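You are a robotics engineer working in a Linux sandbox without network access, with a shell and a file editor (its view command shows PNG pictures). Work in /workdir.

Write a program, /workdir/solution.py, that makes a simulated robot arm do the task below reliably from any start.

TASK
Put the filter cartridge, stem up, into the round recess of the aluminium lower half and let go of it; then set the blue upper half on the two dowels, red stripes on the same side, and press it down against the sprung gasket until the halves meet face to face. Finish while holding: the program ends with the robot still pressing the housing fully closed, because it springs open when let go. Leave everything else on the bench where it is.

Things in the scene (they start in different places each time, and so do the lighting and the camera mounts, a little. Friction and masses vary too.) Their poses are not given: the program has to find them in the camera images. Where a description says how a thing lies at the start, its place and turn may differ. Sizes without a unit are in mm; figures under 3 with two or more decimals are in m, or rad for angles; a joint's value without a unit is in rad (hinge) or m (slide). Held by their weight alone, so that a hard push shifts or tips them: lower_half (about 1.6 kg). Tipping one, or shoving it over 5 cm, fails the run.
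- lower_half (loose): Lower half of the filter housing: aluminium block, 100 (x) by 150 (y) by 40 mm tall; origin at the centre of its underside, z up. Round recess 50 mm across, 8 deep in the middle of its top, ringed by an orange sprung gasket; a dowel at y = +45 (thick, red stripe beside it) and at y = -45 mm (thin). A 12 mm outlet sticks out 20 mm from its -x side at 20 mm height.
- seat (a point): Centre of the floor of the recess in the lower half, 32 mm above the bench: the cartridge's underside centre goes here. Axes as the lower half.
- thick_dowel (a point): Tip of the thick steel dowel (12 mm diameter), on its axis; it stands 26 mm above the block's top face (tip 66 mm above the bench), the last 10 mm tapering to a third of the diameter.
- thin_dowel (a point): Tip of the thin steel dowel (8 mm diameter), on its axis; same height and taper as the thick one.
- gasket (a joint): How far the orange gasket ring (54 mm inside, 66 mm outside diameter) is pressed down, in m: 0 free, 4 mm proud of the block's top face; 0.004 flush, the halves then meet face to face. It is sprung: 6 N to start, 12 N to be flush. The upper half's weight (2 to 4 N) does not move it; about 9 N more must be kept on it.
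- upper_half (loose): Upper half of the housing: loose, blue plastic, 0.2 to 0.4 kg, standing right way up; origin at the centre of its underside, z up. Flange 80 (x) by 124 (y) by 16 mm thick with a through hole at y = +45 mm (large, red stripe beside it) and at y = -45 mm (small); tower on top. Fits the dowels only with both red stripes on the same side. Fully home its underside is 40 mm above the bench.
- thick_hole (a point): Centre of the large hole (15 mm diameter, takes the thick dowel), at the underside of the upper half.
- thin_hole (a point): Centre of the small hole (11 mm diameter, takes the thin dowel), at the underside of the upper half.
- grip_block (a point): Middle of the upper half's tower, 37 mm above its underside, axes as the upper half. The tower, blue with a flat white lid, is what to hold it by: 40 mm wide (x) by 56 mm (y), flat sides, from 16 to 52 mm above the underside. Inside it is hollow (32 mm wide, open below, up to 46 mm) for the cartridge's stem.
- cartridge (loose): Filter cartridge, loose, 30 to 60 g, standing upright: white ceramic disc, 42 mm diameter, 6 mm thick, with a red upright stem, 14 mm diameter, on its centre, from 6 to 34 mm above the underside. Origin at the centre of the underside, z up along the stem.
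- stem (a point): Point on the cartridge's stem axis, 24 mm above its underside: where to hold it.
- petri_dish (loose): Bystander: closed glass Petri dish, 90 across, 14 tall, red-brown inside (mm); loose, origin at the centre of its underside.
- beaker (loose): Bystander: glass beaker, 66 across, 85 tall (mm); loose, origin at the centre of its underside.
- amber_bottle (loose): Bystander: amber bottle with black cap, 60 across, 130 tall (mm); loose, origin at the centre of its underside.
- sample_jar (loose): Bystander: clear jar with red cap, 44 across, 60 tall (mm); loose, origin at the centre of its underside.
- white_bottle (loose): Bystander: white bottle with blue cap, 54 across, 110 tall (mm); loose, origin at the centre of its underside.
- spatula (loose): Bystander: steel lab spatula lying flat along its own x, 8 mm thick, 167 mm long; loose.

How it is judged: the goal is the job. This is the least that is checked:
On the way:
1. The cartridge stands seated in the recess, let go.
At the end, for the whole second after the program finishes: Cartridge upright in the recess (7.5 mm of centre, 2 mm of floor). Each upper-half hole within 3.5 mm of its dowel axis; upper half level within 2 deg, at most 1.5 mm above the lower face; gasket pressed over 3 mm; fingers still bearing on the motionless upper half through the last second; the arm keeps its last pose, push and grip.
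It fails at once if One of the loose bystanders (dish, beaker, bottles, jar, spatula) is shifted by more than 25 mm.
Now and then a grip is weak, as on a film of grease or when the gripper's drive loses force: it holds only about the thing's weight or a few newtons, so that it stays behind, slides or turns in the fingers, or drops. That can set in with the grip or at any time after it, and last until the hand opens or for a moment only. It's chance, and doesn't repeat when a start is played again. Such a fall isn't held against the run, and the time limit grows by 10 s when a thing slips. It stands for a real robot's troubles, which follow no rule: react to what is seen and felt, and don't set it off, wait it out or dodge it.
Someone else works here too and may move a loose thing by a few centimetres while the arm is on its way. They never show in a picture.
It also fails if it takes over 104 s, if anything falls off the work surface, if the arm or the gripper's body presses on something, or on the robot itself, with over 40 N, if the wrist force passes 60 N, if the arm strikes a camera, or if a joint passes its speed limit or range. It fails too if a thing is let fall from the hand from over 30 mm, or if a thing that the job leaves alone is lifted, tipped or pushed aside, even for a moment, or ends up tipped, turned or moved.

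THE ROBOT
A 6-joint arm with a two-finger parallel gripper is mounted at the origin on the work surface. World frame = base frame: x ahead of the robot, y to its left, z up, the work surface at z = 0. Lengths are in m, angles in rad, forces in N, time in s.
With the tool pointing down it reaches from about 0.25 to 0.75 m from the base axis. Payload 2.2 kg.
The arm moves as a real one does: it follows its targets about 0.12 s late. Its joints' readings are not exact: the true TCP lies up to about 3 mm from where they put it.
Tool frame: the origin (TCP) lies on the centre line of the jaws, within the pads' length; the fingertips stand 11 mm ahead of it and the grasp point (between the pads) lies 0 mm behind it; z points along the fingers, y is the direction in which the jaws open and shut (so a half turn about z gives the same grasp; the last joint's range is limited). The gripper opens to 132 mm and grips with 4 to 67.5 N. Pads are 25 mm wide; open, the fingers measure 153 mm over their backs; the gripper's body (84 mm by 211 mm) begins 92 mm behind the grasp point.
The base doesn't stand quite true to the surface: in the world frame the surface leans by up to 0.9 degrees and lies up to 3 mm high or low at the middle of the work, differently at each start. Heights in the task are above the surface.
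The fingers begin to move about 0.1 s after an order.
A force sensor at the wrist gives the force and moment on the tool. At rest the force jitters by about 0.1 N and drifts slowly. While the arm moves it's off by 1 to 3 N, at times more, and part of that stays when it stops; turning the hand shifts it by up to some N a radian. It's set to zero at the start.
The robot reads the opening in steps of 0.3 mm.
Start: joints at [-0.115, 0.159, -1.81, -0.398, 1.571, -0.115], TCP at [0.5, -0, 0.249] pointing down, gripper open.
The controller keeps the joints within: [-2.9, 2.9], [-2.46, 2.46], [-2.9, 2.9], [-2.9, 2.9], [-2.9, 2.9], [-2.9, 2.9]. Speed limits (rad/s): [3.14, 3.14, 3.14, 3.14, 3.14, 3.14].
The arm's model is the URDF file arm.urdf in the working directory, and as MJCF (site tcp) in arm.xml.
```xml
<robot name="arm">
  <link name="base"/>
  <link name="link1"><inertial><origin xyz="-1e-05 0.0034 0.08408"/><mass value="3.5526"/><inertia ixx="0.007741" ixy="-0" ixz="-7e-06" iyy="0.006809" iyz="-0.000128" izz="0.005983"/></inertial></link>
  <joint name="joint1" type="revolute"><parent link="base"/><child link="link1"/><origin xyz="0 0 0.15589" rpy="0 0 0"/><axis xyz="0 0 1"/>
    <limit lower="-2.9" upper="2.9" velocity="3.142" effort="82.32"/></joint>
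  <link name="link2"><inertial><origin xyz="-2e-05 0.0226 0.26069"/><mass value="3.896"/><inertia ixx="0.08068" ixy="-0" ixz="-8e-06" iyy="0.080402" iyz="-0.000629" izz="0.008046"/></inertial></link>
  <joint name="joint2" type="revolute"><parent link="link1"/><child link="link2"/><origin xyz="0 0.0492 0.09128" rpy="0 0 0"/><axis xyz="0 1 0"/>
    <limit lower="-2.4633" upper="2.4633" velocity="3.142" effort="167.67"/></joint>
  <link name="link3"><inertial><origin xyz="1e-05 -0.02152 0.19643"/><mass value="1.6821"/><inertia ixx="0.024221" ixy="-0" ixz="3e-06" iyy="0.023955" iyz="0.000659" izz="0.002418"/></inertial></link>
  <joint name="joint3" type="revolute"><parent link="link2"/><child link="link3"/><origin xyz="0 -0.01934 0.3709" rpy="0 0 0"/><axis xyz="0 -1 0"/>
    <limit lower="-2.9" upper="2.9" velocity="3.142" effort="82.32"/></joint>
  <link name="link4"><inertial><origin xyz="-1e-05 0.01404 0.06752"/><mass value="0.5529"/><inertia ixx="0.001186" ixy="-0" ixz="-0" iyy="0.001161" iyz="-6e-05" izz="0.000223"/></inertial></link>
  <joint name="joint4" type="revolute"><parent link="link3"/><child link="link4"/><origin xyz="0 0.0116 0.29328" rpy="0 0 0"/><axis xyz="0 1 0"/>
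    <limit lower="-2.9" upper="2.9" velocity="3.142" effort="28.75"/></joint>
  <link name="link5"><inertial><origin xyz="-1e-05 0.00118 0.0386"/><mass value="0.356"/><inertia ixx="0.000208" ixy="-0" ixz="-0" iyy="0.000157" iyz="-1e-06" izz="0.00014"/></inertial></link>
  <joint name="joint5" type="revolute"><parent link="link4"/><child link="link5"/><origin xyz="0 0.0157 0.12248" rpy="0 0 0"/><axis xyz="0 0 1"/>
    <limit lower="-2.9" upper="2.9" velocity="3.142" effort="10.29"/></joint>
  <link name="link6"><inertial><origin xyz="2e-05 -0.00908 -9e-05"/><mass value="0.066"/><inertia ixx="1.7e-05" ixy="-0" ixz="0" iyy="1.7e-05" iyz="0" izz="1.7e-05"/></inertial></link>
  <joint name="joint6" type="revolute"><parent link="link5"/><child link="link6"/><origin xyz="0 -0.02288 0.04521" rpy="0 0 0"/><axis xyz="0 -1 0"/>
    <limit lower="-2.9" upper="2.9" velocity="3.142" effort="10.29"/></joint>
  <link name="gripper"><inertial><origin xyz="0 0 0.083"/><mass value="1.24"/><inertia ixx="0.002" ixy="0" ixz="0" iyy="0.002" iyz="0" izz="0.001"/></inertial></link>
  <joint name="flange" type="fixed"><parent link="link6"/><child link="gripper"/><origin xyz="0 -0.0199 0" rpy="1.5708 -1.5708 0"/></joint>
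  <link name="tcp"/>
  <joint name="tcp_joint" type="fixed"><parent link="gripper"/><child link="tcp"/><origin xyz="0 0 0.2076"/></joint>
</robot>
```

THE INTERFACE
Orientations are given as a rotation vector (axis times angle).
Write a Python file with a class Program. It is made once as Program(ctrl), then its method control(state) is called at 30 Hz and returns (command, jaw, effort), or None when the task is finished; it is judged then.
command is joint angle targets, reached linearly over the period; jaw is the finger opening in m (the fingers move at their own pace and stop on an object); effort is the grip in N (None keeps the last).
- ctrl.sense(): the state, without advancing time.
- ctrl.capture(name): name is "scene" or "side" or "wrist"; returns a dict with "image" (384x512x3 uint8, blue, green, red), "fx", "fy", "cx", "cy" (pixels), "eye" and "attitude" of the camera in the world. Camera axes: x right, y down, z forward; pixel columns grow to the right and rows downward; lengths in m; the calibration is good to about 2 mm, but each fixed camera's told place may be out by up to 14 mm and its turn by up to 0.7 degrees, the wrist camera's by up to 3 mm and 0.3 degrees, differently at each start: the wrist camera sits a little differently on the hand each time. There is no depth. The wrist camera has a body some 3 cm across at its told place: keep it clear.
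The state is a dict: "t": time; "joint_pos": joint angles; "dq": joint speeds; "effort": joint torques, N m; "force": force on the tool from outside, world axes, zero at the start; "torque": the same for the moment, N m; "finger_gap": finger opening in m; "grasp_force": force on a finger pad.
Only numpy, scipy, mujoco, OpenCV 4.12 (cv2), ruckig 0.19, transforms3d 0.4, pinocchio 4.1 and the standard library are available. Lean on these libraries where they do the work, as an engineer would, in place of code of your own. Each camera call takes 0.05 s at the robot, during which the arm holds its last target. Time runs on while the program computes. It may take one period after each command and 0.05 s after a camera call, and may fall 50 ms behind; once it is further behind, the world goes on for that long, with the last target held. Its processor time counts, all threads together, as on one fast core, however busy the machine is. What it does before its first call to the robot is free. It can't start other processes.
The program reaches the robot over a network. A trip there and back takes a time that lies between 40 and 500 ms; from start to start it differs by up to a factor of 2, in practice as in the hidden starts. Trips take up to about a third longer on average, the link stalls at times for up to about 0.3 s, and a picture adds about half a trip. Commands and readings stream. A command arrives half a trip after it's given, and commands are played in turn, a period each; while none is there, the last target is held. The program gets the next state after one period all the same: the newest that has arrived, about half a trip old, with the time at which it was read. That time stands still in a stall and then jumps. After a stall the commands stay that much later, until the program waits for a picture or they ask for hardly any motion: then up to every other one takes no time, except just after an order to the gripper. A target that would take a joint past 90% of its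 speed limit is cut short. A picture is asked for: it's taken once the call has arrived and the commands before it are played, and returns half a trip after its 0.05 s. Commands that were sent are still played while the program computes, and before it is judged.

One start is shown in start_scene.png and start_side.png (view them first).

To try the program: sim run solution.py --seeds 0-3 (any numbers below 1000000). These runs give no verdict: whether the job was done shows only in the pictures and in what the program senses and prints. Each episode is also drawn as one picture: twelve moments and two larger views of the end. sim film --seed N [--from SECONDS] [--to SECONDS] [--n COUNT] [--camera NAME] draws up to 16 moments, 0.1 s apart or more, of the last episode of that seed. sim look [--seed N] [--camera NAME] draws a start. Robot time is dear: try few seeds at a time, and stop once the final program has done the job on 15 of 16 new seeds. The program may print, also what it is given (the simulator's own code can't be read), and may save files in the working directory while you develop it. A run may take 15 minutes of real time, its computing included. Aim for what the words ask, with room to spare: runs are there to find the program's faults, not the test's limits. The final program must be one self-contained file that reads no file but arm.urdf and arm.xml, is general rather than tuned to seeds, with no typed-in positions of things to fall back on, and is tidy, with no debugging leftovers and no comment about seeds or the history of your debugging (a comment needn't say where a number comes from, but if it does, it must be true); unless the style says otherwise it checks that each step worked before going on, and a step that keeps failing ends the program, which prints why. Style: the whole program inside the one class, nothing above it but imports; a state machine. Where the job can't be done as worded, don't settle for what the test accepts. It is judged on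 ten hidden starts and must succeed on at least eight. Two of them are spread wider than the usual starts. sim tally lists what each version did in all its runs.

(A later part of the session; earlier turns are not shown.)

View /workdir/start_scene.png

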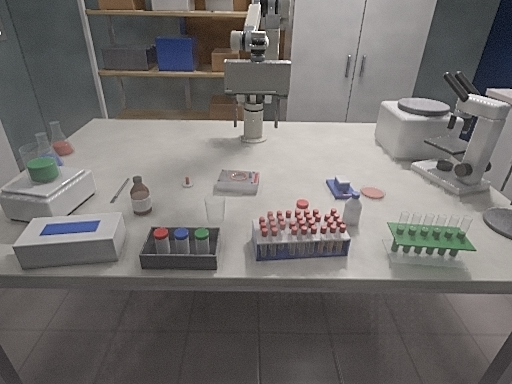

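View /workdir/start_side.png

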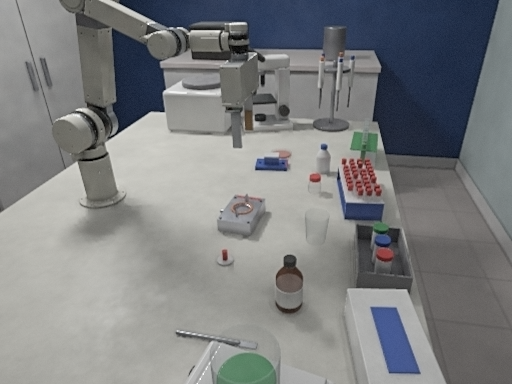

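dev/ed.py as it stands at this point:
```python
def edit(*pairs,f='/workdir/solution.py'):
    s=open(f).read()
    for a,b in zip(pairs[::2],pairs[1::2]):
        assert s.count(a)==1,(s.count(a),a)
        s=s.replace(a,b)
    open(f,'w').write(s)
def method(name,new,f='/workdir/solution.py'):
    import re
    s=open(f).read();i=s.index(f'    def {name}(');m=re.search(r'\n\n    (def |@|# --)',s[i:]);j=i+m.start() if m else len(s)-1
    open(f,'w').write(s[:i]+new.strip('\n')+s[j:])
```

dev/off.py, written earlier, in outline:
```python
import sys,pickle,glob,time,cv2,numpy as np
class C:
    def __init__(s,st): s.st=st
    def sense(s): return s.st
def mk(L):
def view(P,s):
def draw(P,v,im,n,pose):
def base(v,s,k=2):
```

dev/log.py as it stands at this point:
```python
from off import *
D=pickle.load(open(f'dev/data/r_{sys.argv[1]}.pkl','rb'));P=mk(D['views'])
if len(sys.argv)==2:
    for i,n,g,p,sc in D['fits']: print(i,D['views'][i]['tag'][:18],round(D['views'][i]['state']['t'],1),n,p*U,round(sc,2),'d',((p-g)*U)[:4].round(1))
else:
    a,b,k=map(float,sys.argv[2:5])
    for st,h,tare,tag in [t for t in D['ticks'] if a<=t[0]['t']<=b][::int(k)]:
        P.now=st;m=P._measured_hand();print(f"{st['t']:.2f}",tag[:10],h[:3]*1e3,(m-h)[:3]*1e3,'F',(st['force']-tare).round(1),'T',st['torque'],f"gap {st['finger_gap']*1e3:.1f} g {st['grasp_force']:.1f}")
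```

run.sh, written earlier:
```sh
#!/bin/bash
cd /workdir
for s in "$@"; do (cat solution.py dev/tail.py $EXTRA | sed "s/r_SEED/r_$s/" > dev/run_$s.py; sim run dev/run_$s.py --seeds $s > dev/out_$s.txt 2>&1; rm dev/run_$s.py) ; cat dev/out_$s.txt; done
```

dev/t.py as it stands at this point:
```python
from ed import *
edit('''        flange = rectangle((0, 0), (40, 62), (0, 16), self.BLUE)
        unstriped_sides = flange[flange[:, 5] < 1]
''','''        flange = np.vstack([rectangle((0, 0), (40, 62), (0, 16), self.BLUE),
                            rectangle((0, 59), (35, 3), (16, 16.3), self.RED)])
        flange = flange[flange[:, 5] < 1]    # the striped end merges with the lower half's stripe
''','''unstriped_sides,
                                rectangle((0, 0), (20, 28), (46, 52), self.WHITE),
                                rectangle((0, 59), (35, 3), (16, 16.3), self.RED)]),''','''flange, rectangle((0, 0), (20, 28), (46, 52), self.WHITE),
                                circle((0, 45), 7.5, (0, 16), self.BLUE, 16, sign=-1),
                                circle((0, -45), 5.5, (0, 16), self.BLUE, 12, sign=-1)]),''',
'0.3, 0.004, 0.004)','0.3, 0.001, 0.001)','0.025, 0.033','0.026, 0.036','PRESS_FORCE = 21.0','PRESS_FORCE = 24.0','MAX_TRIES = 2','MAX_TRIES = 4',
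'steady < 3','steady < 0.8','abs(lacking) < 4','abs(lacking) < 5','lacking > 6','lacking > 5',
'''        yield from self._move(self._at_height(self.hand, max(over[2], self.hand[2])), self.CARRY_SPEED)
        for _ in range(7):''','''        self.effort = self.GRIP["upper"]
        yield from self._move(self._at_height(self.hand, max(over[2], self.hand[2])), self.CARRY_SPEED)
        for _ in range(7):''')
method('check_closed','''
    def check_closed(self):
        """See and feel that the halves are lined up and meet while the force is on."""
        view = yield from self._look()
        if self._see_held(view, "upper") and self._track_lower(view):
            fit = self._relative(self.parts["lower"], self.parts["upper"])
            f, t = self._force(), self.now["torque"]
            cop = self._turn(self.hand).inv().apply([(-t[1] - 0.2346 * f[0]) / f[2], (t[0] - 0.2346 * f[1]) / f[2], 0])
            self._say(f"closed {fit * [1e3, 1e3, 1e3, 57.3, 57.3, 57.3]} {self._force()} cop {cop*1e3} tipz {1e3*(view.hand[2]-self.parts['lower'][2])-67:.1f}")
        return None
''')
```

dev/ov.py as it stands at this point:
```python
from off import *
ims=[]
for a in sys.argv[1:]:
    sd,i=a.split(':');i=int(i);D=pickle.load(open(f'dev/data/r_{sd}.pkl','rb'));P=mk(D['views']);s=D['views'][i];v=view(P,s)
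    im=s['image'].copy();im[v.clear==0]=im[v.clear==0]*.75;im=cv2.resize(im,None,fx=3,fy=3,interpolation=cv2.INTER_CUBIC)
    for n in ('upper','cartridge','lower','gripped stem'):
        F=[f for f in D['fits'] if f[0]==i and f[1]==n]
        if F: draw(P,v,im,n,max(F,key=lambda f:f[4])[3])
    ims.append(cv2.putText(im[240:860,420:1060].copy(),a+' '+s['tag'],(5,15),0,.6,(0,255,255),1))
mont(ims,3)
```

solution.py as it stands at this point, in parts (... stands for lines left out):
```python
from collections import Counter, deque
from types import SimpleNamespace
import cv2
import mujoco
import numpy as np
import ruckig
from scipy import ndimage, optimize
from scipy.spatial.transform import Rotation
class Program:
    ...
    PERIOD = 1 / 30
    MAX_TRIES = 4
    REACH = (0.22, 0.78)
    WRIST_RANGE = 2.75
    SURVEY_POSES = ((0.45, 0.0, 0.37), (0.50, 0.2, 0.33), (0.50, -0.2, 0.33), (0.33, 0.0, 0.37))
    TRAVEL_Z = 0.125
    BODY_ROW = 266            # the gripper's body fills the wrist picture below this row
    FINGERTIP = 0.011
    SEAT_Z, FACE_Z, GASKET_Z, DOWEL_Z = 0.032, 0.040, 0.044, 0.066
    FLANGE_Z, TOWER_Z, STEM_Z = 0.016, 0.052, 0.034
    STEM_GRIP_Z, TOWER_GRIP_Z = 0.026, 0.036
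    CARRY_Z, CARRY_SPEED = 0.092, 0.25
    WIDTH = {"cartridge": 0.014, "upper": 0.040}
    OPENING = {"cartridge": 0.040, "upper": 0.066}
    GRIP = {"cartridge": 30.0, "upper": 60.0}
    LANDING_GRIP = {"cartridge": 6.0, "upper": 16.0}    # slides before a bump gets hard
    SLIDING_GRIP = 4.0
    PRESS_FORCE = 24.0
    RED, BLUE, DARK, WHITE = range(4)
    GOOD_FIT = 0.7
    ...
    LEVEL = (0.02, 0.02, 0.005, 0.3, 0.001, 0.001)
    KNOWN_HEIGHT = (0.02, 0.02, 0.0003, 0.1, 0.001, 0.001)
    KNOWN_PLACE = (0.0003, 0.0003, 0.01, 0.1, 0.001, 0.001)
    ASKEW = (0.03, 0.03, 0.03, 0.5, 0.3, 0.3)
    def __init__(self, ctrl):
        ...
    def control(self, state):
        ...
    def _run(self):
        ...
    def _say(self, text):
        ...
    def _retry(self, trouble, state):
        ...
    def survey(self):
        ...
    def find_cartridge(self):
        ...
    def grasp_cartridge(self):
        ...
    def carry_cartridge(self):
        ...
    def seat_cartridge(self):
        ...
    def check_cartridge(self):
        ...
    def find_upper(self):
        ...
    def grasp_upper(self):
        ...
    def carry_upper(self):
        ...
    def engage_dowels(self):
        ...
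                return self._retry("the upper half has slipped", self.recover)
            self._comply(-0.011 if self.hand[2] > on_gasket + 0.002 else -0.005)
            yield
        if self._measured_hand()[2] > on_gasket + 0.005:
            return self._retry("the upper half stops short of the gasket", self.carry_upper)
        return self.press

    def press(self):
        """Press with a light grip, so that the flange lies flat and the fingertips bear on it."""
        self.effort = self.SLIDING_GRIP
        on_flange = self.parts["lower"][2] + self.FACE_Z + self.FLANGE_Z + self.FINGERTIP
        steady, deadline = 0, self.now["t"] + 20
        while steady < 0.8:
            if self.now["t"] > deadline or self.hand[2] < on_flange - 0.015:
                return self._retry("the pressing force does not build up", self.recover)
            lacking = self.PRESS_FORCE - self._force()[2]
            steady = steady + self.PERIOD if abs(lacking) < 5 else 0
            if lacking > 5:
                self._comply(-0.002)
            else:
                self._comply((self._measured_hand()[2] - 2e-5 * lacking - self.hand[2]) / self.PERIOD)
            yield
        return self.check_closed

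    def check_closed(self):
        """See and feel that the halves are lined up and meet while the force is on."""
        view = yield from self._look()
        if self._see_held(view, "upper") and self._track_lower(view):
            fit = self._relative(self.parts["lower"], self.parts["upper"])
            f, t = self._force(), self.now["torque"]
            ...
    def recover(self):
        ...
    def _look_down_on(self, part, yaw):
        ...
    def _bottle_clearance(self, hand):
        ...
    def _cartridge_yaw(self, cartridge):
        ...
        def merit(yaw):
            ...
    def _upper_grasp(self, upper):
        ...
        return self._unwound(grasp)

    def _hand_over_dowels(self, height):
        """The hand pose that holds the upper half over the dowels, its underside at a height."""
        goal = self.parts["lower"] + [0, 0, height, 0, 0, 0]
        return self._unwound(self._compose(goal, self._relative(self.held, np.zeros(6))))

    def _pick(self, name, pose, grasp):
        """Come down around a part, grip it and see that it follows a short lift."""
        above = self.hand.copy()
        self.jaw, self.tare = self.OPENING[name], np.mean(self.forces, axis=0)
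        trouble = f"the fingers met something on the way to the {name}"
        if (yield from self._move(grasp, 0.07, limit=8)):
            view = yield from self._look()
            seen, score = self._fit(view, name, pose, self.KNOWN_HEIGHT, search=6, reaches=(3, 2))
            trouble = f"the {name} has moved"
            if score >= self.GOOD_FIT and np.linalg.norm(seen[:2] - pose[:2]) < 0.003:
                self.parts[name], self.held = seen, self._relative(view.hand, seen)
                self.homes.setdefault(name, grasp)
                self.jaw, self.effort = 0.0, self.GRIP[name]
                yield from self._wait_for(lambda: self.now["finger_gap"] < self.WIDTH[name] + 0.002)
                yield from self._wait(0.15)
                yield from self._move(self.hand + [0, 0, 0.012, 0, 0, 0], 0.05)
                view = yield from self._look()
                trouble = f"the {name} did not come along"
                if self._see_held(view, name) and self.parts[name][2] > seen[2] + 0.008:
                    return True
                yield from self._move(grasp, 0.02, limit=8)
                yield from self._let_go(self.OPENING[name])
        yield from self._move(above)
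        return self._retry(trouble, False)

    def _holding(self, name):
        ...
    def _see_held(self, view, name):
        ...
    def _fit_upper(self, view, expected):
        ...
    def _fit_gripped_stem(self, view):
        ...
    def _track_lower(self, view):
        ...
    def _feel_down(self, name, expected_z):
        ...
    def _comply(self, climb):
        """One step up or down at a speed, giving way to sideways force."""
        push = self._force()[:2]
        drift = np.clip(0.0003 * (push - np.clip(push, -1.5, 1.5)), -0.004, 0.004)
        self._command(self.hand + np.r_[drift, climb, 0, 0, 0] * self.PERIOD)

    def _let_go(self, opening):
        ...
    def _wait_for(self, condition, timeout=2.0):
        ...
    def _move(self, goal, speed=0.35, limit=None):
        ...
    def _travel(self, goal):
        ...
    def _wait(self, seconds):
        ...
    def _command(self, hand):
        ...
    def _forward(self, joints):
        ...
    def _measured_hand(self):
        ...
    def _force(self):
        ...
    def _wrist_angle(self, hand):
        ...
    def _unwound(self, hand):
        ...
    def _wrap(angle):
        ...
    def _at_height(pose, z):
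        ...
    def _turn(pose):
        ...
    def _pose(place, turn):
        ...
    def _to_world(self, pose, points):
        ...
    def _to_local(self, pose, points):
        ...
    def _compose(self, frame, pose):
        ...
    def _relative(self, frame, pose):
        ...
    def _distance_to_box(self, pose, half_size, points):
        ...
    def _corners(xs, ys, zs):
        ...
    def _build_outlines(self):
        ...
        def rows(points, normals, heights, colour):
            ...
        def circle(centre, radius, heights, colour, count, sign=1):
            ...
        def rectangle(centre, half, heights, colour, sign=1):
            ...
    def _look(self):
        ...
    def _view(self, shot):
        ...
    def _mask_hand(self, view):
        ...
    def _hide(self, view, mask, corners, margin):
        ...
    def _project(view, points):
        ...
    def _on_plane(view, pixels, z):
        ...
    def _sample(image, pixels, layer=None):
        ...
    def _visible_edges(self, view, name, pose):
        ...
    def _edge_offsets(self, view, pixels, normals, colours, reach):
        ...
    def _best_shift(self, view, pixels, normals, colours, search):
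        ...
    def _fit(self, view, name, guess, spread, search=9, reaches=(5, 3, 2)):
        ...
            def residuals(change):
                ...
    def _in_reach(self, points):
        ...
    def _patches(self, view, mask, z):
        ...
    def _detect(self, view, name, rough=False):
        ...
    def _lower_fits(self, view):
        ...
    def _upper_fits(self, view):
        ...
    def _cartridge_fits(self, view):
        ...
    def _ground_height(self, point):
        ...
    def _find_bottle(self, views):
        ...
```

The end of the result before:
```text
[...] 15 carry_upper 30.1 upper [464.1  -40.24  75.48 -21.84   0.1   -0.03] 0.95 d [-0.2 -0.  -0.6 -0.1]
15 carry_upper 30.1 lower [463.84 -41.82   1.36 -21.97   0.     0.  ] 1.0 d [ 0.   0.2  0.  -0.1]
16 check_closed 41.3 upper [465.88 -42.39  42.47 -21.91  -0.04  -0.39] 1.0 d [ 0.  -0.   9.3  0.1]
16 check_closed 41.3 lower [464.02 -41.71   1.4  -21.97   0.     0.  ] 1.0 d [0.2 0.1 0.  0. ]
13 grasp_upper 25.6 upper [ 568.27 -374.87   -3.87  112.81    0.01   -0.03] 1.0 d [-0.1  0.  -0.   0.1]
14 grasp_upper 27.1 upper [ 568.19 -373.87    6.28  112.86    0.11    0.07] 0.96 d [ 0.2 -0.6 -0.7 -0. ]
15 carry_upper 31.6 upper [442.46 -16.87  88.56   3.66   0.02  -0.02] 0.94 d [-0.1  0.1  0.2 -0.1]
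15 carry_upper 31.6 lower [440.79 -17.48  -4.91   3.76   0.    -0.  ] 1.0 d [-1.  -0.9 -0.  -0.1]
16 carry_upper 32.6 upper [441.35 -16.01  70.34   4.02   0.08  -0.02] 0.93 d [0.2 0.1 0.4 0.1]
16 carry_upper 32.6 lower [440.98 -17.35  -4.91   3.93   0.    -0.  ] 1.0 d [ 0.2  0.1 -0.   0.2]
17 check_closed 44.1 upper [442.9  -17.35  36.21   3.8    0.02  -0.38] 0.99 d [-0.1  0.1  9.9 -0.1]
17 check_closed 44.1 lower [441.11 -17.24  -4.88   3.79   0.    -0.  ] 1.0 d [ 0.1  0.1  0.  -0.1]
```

```bash
cd /workdir; cat > dev/t.py <<'E'
from ed import *
method('press','''
    def press(self):
        """Press with a light grip, so that the flange lies flat and the fingertips come to bear on it."""
        self.effort = self.SLIDING_GRIP
        on_flange = self.parts["lower"][2] + self.FACE_Z + self.FLANGE_Z + self.FINGERTIP
        steady, deadline = 0.0, self.now["t"] + 20
        while steady < 1.0:
            if self.now["t"] > deadline or self.hand[2] < on_flange - 0.012:
                return self._retry("the pressing force does not build up", self.recover)
            lacking = self.PRESS_FORCE - self._force()[2]
            steady = steady + self.PERIOD if -6 < lacking < 3 else 0.0
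            if lacking > 8 and self.hand[2] > on_flange + 0.007:
                self._comply(-0.004)
            elif not steady:
                self._comply(-0.00012 * lacking)
            yield
        return self.check_closed
''')
method('check_closed','''
    def check_closed(self):
        """See and feel that the halves are lined up and meet, with the arm at rest."""
        view = yield from self._look()
        push = self._force()[2]
        if push < self.PRESS_FORCE - 6:
            return self._retry("the pressing force has faded", self.press)
        if not (self._see_held(view, "upper") and self._track_lower(view)):
            return self._retry("cannot see the halves lined up", self.carry_upper)
        fit = self._relative(self.parts["lower"], self.parts["upper"])
        if not self._on_dowels(self.parts["upper"]) or fit[2] > self.GASKET_Z:
            return self._retry("the halves do not meet", self.carry_upper)
        self._say(f"housing closed: pressing with {push:.0f} N, "
                  f"seen {1000 * np.hypot(*fit[:2]):.1f} mm off centre, {1000 * fit[2]:.1f} mm above the bench")
        return None
''')
edit('''    def _pick(self''','''    def _on_dowels(self, upper):
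        fit = self._relative(self.parts["lower"], upper)
        return np.hypot(*fit[:2]) < 0.005 and abs(fit[3]) < 0.06 and 0.03 < fit[2] < self.GASKET_Z + 0.005

    def _pick(self''','np.clip(push, -1.5, 1.5)','np.clip(push, -2, 2)','0.026, 0.036','0.026, 0.035')
E
python dev/t.py; cat > dev/sum.py <<'E'
from off import *
for sd in sys.argv[1:]:
    for l in open(f'dev/out_{sd}.txt'):
        l=l.rstrip();w=l.split('] #')
        if 'printed:' in l or l.endswith(' run') or 'drawn' in l or (len(w)>1 and len(w[1].split())==2): continue
        print(l.replace("peaks (forces smoothed over 0.04 s; joint_speed as a share of its limit): ",""))
    D=pickle.load(open(f'dev/data/r_{sd}.pkl','rb'));P=mk(D['views']);st,h,tare,_=D['ticks'][-1];f=st['force']-tare;t=st['torque'];P.now=st
    lo=[x for x in D['fits'] if x[1]=='lower'][-1][3]
    print('      F',f,'cop',1e3*P._turn(h).inv().apply([(-t[1]-.2346*f[0])/f[2],(t[0]-.2346*f[1])/f[2],0])[:2],'tipz %.1f'%(1e3*(P._measured_hand()[2]-lo[2])-67),'end',round(57.3*P._wrap(h[3]-lo[3])),'bottle',P._find_bottle([P._view(v) for v in D['views'][1:3]])[:2])
E
sed -i 's/wait; for s in.*/wait; python dev\/sum.py "$@"/' dev/run.sh; dev/run.sh 4 5 6 7; dev/run.sh 8 9 11 12
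```

```text
seed 4: ran (50.48 s, 0.27 s of it while the program computed)
  {'wrist_N': 21.56, 'joint_speed': 0.43}
    [ 18.4 s] #10 cartridge seated, 1.7 mm off centre
    [ 27.5 s] #14 the upper did not come along
    [ 49.0 s] #21 housing closed: pressing with 24 N, seen 1.5 mm off centre, 40.4 mm above the bench
      F [-6.34  0.5  24.12] cop [-1.95 21.45] tipz 4.0 end 90 bottle [ 0.67 -0.35]
seed 5: ran (54.78 s, 0.28 s of it while the program computed)
  {'wrist_N': 20.36, 'joint_speed': 0.49}
    [ 20.5 s] #10 cartridge seated, 2.5 mm off centre
    [ 30.8 s] #14 the upper did not come along
    [ 53.3 s] #21 housing closed: pressing with 23 N, seen 1.8 mm off centre, 41.5 mm above the bench
      F [-5.17 -1.27 22.88] cop [ 0.88 27.41] tipz 2.2 end 90 bottle [ 0.72 -0.38]
seed 6: ran (48.52 s, 0.27 s of it while the program computed)
  {'wrist_N': 22.91, 'joint_speed': 0.65}
    [ 21.1 s] #10 cartridge seated, 3.1 mm off centre
    [ 47.0 s] #17 housing closed: pressing with 25 N, seen 1.0 mm off centre, 39.7 mm above the bench
      F [-7.31 -0.66 24.79] cop [-2.51 26.12] tipz -0.6 end 90 bottle [ 0.67 -0.37]
seed 7: ran (47.78 s, 0.27 s of it while the program computed)
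  {'wrist_N': 25.54, 'joint_speed': 0.72}
    [ 20.3 s] #10 cartridge seated, 3.0 mm off centre
    [ 46.3 s] #17 housing closed: pressing with 26 N, seen 1.9 mm off centre, 41.3 mm above the bench
      F [-6.46 -0.15 25.96] cop [ 7.77 24.52] tipz 0.3 end 90 bottle [ 0.72 -0.31]
seed 8: ran (46.18 s, 0.28 s of it while the program computed)
  {'wrist_N': 25.18, 'joint_speed': 0.53}; upsets: ['cartridge was moved 16 mm at 3.4 s']
    [ 19.8 s] #11 cartridge seated, 2.2 mm off centre
    [ 44.7 s] #18 housing closed: pressing with 27 N, seen 2.0 mm off centre, 38.6 mm above the bench
      F [-7.22 -0.43 26.99] cop [ 0.33 23.75] tipz 1.0 end 90 bottle [ 0.66 -0.37]
seed 9: ran (50.77 s, 0.28 s of it while the program computed)
  {'wrist_N': 19.69, 'joint_speed': 0.57}; upsets: ['cartridge was moved 22 mm at 3.3 s']
    [ 19.1 s] #11 cartridge seated, 2.7 mm off centre
    [ 34.2 s] #17 the upper half stops short of the gasket
    [ 49.3 s] #20 housing closed: pressing with 22 N, seen 1.3 mm off centre, 40.1 mm above the bench
      F [-4.    1.82 22.35] cop [ 2.44 30.43] tipz 0.5 end 90 bottle [ 0.71 -0.32]
seed 11: ran (41.3 s, 0.27 s of it while the program computed)
  {'wrist_N': 23.17, 'joint_speed': 0.49}
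    [ 18.5 s] #10 cartridge seated, 1.6 mm off centre
    [ 39.9 s] #17 housing closed: pressing with 24 N, seen 1.7 mm off centre, 40.4 mm above the bench
      F [-7.4   1.45 24.08] cop [-7.43 23.17] tipz 2.4 end 90 bottle [ 0.7  -0.34]
seed 12: ran (48.66 s, 0.26 s of it while the program computed)
  {'wrist_N': 22.37, 'joint_speed': 0.68}
    [ 18.9 s] #10 cartridge seated, 2.2 mm off centre
    [ 47.2 s] #17 housing closed: pressing with 24 N, seen 1.6 mm off centre, 39.2 mm above the bench
      F [-5.29 -0.05 23.56] cop [ 1.3  -7.23] tipz -0.6 end 90 bottle [ 0.73 -0.29]
```

```bash
cd /workdir; for s in 4 5; do python dev/log.py $s | grep grasp_upper; done; python dev/log.py 9 | tail -16; python dev/log.py 9 31 34.4 4; python dev/ov.py 4:13 5:13 9:15 9:16 9:18 9:19; python dev/log.py 6 15 19.5 6
```

View /workdir/dev/z.png

```text
11 grasp_upper 22.6 upper [ 486.85 -314.81    1.46  281.73    0.      0.03] 1.0 d [ 0.1 -0.7  1.  -0.1]
12 grasp_upper 24.1 upper [ 487.52 -314.89    1.22  281.87    0.      0.05] 1.0 d [ 0.7 -0.1 -0.2  0.1]
13 grasp_upper 25.6 upper [ 486.23 -313.24    0.69  -78.17    0.08    0.16] 1.0 d [ -0.4   1.  -11.7  -0. ]
15 grasp_upper 31.4 upper [ 487.8  -315.97    1.33  281.74    0.      0.03] 1.0 d [ 0.1 -0.7  0.8 -0.1]
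16 grasp_upper 32.9 upper [ 488.53 -316.01    1.12  281.82    0.      0.05] 1.0 d [ 0.7 -0.  -0.2  0.1]
17 grasp_upper 34.5 upper [ 487.14 -314.34   11.67  -78.29    0.06    0.16] 1.0 d [-0.5  1.1 -0.6 -0.1]
11 grasp_upper 25.4 upper [362.85 337.06   0.52  46.29   0.03   0.  ] 1.0 d [ 0.5 -0.3 -0.7  0.1]
12 grasp_upper 27.1 upper [362.88 337.29   0.71  46.2    0.04   0.01] 0.97 d [ 0.   0.2  0.2 -0.1]
13 grasp_upper 28.9 upper [361.85 337.18   1.76  46.06   0.01   0.08] 0.97 d [ -0.8   1.  -10.6  -0.1]
15 grasp_upper 34.9 upper [364.24 338.64   0.44  46.15   0.04   0.01] 1.0 d [ 0.4 -0.2 -0.9  0.1]
16 grasp_upper 36.6 upper [364.31 338.88   0.66  46.06   0.05   0.01] 0.97 d [ 0.1  0.2  0.2 -0.1]
17 grasp_upper 38.3 upper [364.23 337.94  12.79  46.06   0.01   0.08] 0.95 d [0.1 0.2 0.5 0.1]
10 check_cartridge 19.1 cartridge [ 455.59 -104.67   32.06    0.      0.      0.  ] 1.0 d [ 0.   0.2 -0.   0. ]
11 find_upper 21.8 upper [452.71 377.72  -2.69  58.8   -0.02   0.01] 0.67 d [ 0.8  0.3 -2.7  0. ]
11 find_upper 21.8 upper [452.7  377.7   -2.74 238.82  -0.02   0.01] 0.99 d [ 0.8  0.2 -2.7  0. ]
12 grasp_upper 23.7 upper [451.87 378.24  -3.27 238.68  -0.04   0.02] 0.99 d [-0.8  0.5 -0.5 -0.1]
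13 grasp_upper 25.2 upper [452.39 378.63  -3.25 238.34  -0.05   0.02] 0.9 d [ 0.5  0.4  0.  -0.3]
14 grasp_upper 26.7 upper [ 449.12  376.83    7.5  -121.28   -0.17    0.16] 0.92 d [-1.3 -1.8 -0.1  0.3]
15 carry_upper 30.4 upper [ 454.07 -101.43   93.07   12.8    -0.     -0.12] 0.96 d [-0.1 -0.1 -0.6 -0.1]
15 carry_upper 30.4 lower [ 453.38 -101.65    0.09   12.92   -0.      0.  ] 1.0 d [-0.1  1.3  0.   0.1]
16 carry_upper 31.4 upper [ 454.32 -102.37   75.53   12.88    0.07   -0.01] 0.96 d [0.4 0.2 1.  0.2]
16 carry_upper 31.4 lower [ 453.19 -101.86    0.11   12.76   -0.      0.  ] 1.0 d [-0.2 -0.2  0.  -0.2]
17 carry_upper 35.3 upper [ 451.41 -101.07   83.72   12.51    0.13    0.25] 0.95 d [-0.7  0.  -6.5 -0.2]
17 carry_upper 35.3 lower [ 449.06 -100.48    0.12   12.66   -0.      0.  ] 1.0 d [-4.1  1.4  0.  -0.1]
18 carry_upper 36.3 upper [450.45 -99.95  76.45  12.64   0.02  -0.1 ] 0.95 d [0.3 0.2 1.  0.1]
18 carry_upper 36.3 lower [ 448.84 -100.5     0.12   12.57   -0.      0.  ] 1.0 d [-0.2 -0.   0.  -0.1]
19 check_closed 49.3 upper [ 450.34 -101.21   40.23   12.62   -0.11   -0.38] 1.0 d [-0.6 -0.2 12.4  0.1]
19 check_closed 49.3 lower [ 449.17 -100.59    0.16   12.58    0.      0.  ] 1.0 d [ 0.3 -0.1  0.   0. ]
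31.03 carry_uppe [ 452.58 -100.85  109.9 ] [-0.42 -1.04 -0.19] F [-0.8  1.9 -4.4] T [ 0.03  0.05 -0.02] gap 39.7 g 59.8
31.43 carry_uppe [ 452.27 -101.1   109.34] [-0.05 -0.81  0.11] F [-1.2  1.4 -2.9] T [ 0.02  0.02 -0.04] gap 39.7 g 59.8
31.57 engage_dow [ 452.02 -101.3   108.52] [ 0.17 -0.6   0.92] F [-0.1 -0.1 -0. ] T [ 0.01  0.02 -0.03] gap 39.7 g 59.8
31.69 engage_dow [ 452.02 -101.3   107.05] [ 0.37 -0.33  2.47] F [ 0.3  0.3 -0.3] T [ 0.02  0.   -0.03] gap 39.7 g 59.8
31.82 engage_dow [ 452.02 -101.3   105.58] [ 0.13 -0.08  3.71] F [ 0.   0.  -0.4] T [ 0.02  0.04 -0.03] gap 40.0 g 15.9
31.97 engage_dow [ 452.02 -101.3   104.12] [ 0.53 -0.08  4.17] F [1.4 0.9 1.4] T [ 0.14 -0.12 -0.03] gap 40.0 g 16.0
32.10 engage_dow [ 452.02 -101.3   102.65] [0.03 0.08 3.4 ] F [ 0.9  0.2 -0.8] T [-0.    0.02 -0.02] gap 40.0 g 16.0
32.23 engage_dow [ 452.02 -101.3   101.18] [0.07 0.07 3.38] F [ 0.4  0.2 -0.6] T [ 0.    0.01 -0.02] gap 40.0 g 16.0
32.37 engage_dow [ 452.02 -101.3    99.72] [0.05 0.07 3.21] F [ 0.4 -0.  -0.6] T [ 0.    0.03 -0.02] gap 40.0 g 16.0
32.50 engage_dow [ 452.02 -101.3    98.25] [0.04 0.08 3.18] F [ 0.3 -0.1 -0.3] T [ 0.02  0.03 -0.03] gap 40.0 g 16.0
32.63 engage_dow [ 452.02 -101.3    96.78] [ 0.   -0.03  3.17] F [ 0.1  0.2 -0.3] T [ 0.01  0.02 -0.02] gap 40.0 g 16.0
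32.77 engage_dow [ 452.02 -101.3    95.32] [-0.   -0.03  3.17] F [ 0.8 -0.3 -0.3] T [ 0.01  0.02 -0.03] gap 40.0 g 16.0
32.89 engage_dow [ 452.02 -101.3    93.85] [-0.   -0.03  3.25] F [ 1.  -0.4 -0.3] T [ 0.01  0.03 -0.02] gap 40.0 g 16.0
33.02 engage_dow [ 452.02 -101.3    92.38] [-0.   -0.03  3.25] F [ 0.6  0.1 -0.4] T [ 0.01  0.02 -0.01] gap 40.0 g 16.0
33.17 engage_dow [ 452.02 -101.3    90.92] [-0.   -0.03  3.16] F [ 0.8 -0.7 -0.2] T [ 0.01  0.03 -0.02] gap 40.0 g 16.0
33.30 engage_dow [ 452.02 -101.3    89.45] [-0.   -0.03  3.16] F [ 0.5 -0.3 -0.4] T [ 0.02  0.02 -0.01] gap 40.0 g 16.0
33.43 engage_dow [ 452.02 -101.3    87.98] [-0.   -0.03  3.16] F [ 0.2 -0.4 -0.6] T [ 0.01  0.02 -0.02] gap 40.0 g 16.0
33.57 engage_dow [ 452.02 -101.3    86.52] [-0.   -0.03  3.16] F [ 0.7  0.1 -0.6] T [ 0.01  0.03 -0.02] gap 40.0 g 16.0
33.69 engage_dow [ 452.02 -101.3    85.05] [-0.   -0.03  3.25] F [ 0.8  0.  -0. ] T [ 0.01  0.02 -0.02] gap 40.0 g 16.0
33.83 engage_dow [ 452.02 -101.3    83.58] [-0.   -0.03  3.16] F [ 0.4 -0.1  0.2] T [ 0.01  0.02 -0.03] gap 40.0 g 16.0
33.97 engage_dow [ 452.02 -101.3    82.12] [-0.   -0.03  3.16] F [ 0.3 -0.2 -0.1] T [ 0.01  0.02 -0.03] gap 40.0 g 16.0
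34.10 engage_dow [ 452.02 -101.3    80.65] [ 0.49 -0.23  3.67] F [-0.9 -0.   5.8] T [ 0.04  0.56 -0.04] gap 40.0 g 16.0
34.23 carry_uppe [ 452.02 -101.3    81.48] [ 0.8  -0.35  1.75] F [-1.  -0.1  7.2] T [ 0.02  0.64 -0.04] gap 40.0 g 16.0
34.37 carry_uppe [ 452.02 -101.3    92.28] [  0.81  -0.35 -10.48] F [-0.9  0.1  9. ] T [ 0.03  0.75 -0.04] gap 39.7 g 60.0
15.03 seat_cartr [611.82  93.35  84.57] [ 0.36  1.64 11.42] F [-0.7 -0.3  0.7] T [-0.01  0.03 -0.  ] gap 13.2 g 30.0
15.69 seat_cartr [612.09  93.13  84.57] [-0.06  0.2  -0.13] F [0.7 0.2 0.1] T [-0.  0. -0.] gap 13.2 g 30.0
15.89 seat_cartr [612.09  93.13  82.07] [-0.54  0.15  1.96] F [ 0.1 -0.  -0.3] T [-0.   -0.01  0.  ] gap 13.2 g 30.0
16.09 seat_cartr [612.09  93.13  79.07] [-0.52  0.01  4.96] F [-0.1  0.1 -0.2] T [0. 0. 0.] gap 13.7 g 6.0
16.29 seat_cartr [612.09  93.13  76.07] [ 0.55 -0.    7.73] F [-0.3 -0.7 -0.3] T [-0.    0.01  0.01] gap 13.7 g 6.0
16.49 seat_cartr [612.09  93.13  73.07] [ 0.05 -0.03  6.62] F [ 0.2  0.1 -0.2] T [-0.01 -0.   -0.  ] gap 13.7 g 6.0
16.68 seat_cartr [612.09  93.13  70.07] [ 0.04 -0.03  6.52] F [ 0.1 -0.2 -0.2] T [-0.01  0.   -0.  ] gap 13.7 g 6.0
16.89 seat_cartr [612.09  93.13  67.07] [ 0.01 -0.03  6.33] F [0.  0.1 0.2] T [ 0.    0.01 -0.01] gap 13.7 g 6.0
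17.05 seat_cartr [612.09  93.13  64.07] [ 0.01 -0.03  6.94] F [-0.3 -0.6 -0.2] T [-0.01 -0.    0.  ] gap 13.7 g 6.0
17.29 seat_cartr [612.09  93.13  62.07] [-0.05 -0.03  5.37] F [-0.8  0.1 -0.5] T [-0.    0.   -0.01] gap 13.7 g 6.0
17.48 seat_cartr [612.09  93.13  61.07] [ 0.14 -0.02  5.66] F [ 0.2  0.1 -0.2] T [ 0.    0.   -0.01] gap 13.7 g 6.0
17.69 seat_cartr [612.09  93.13  60.07] [-0.01 -0.03  3.57] F [-0.4  0.2 -0.7] T [ 0.01 -0.01 -0.  ] gap 13.9 g 2.4
17.89 seat_cartr [612.09  93.13  59.07] [-0.05 -0.04  2.75] F [ 0.1 -0.3 -0.1] T [ 0. -0.  0.] gap 13.7 g 6.0
18.09 seat_cartr [612.09  93.13  58.07] [ 0.42 -0.01  3.36] F [-0.8 -0.2  2.4] T [-0.01  0.15 -0.  ] gap 13.7 g 6.0
18.29 seat_cartr [612.09  93.13  61.4 ] [ 1.14  0.03 -0.03] F [-1.8 -0.2  7.5] T [-0.05  0.39 -0.  ] gap 13.7 g 6.0
18.49 seat_cartr [612.09  93.13  61.4 ] [ 1.88  0.08 -0.08] F [-2.7 -0.2 10.9] T [-0.06  0.56  0.  ] gap 13.7 g 6.0
18.69 seat_cartr [612.09  93.13  61.4 ] [ 2.38  0.1  -0.23] F [-3.3 -0.5 12.8] T [-0.11  0.67 -0.01] gap 13.7 g 6.0
18.89 check_cart [612.09  93.13  62.4 ] [ 0.16 -0.04 -2.96] F [-0.4 -0.5 -0.1] T [-0.02  0.   -0.  ] gap 27.3 g 0.0
19.09 check_cart [612.09  93.13  84.06] [ -0.57  -0.07 -25.11] F [-0.3 -0.   0.1] T [ 0.    0.01 -0.01] gap 27.9 g 0.0
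19.29 check_cart [612.09  93.13 116.85] [ -0.67  -0.07 -57.45] F [-0.2  0.2  0. ] T [-0.02  0.   -0.01] gap 28.1 g 0.0
19.49 check_cart [612.09  93.13 125.  ] [ -2.33  -0.18 -61.01] F [ 0.1  0.3 -0.6] T [ 0.   -0.03  0.  ] gap 28.1 g 0.0
```

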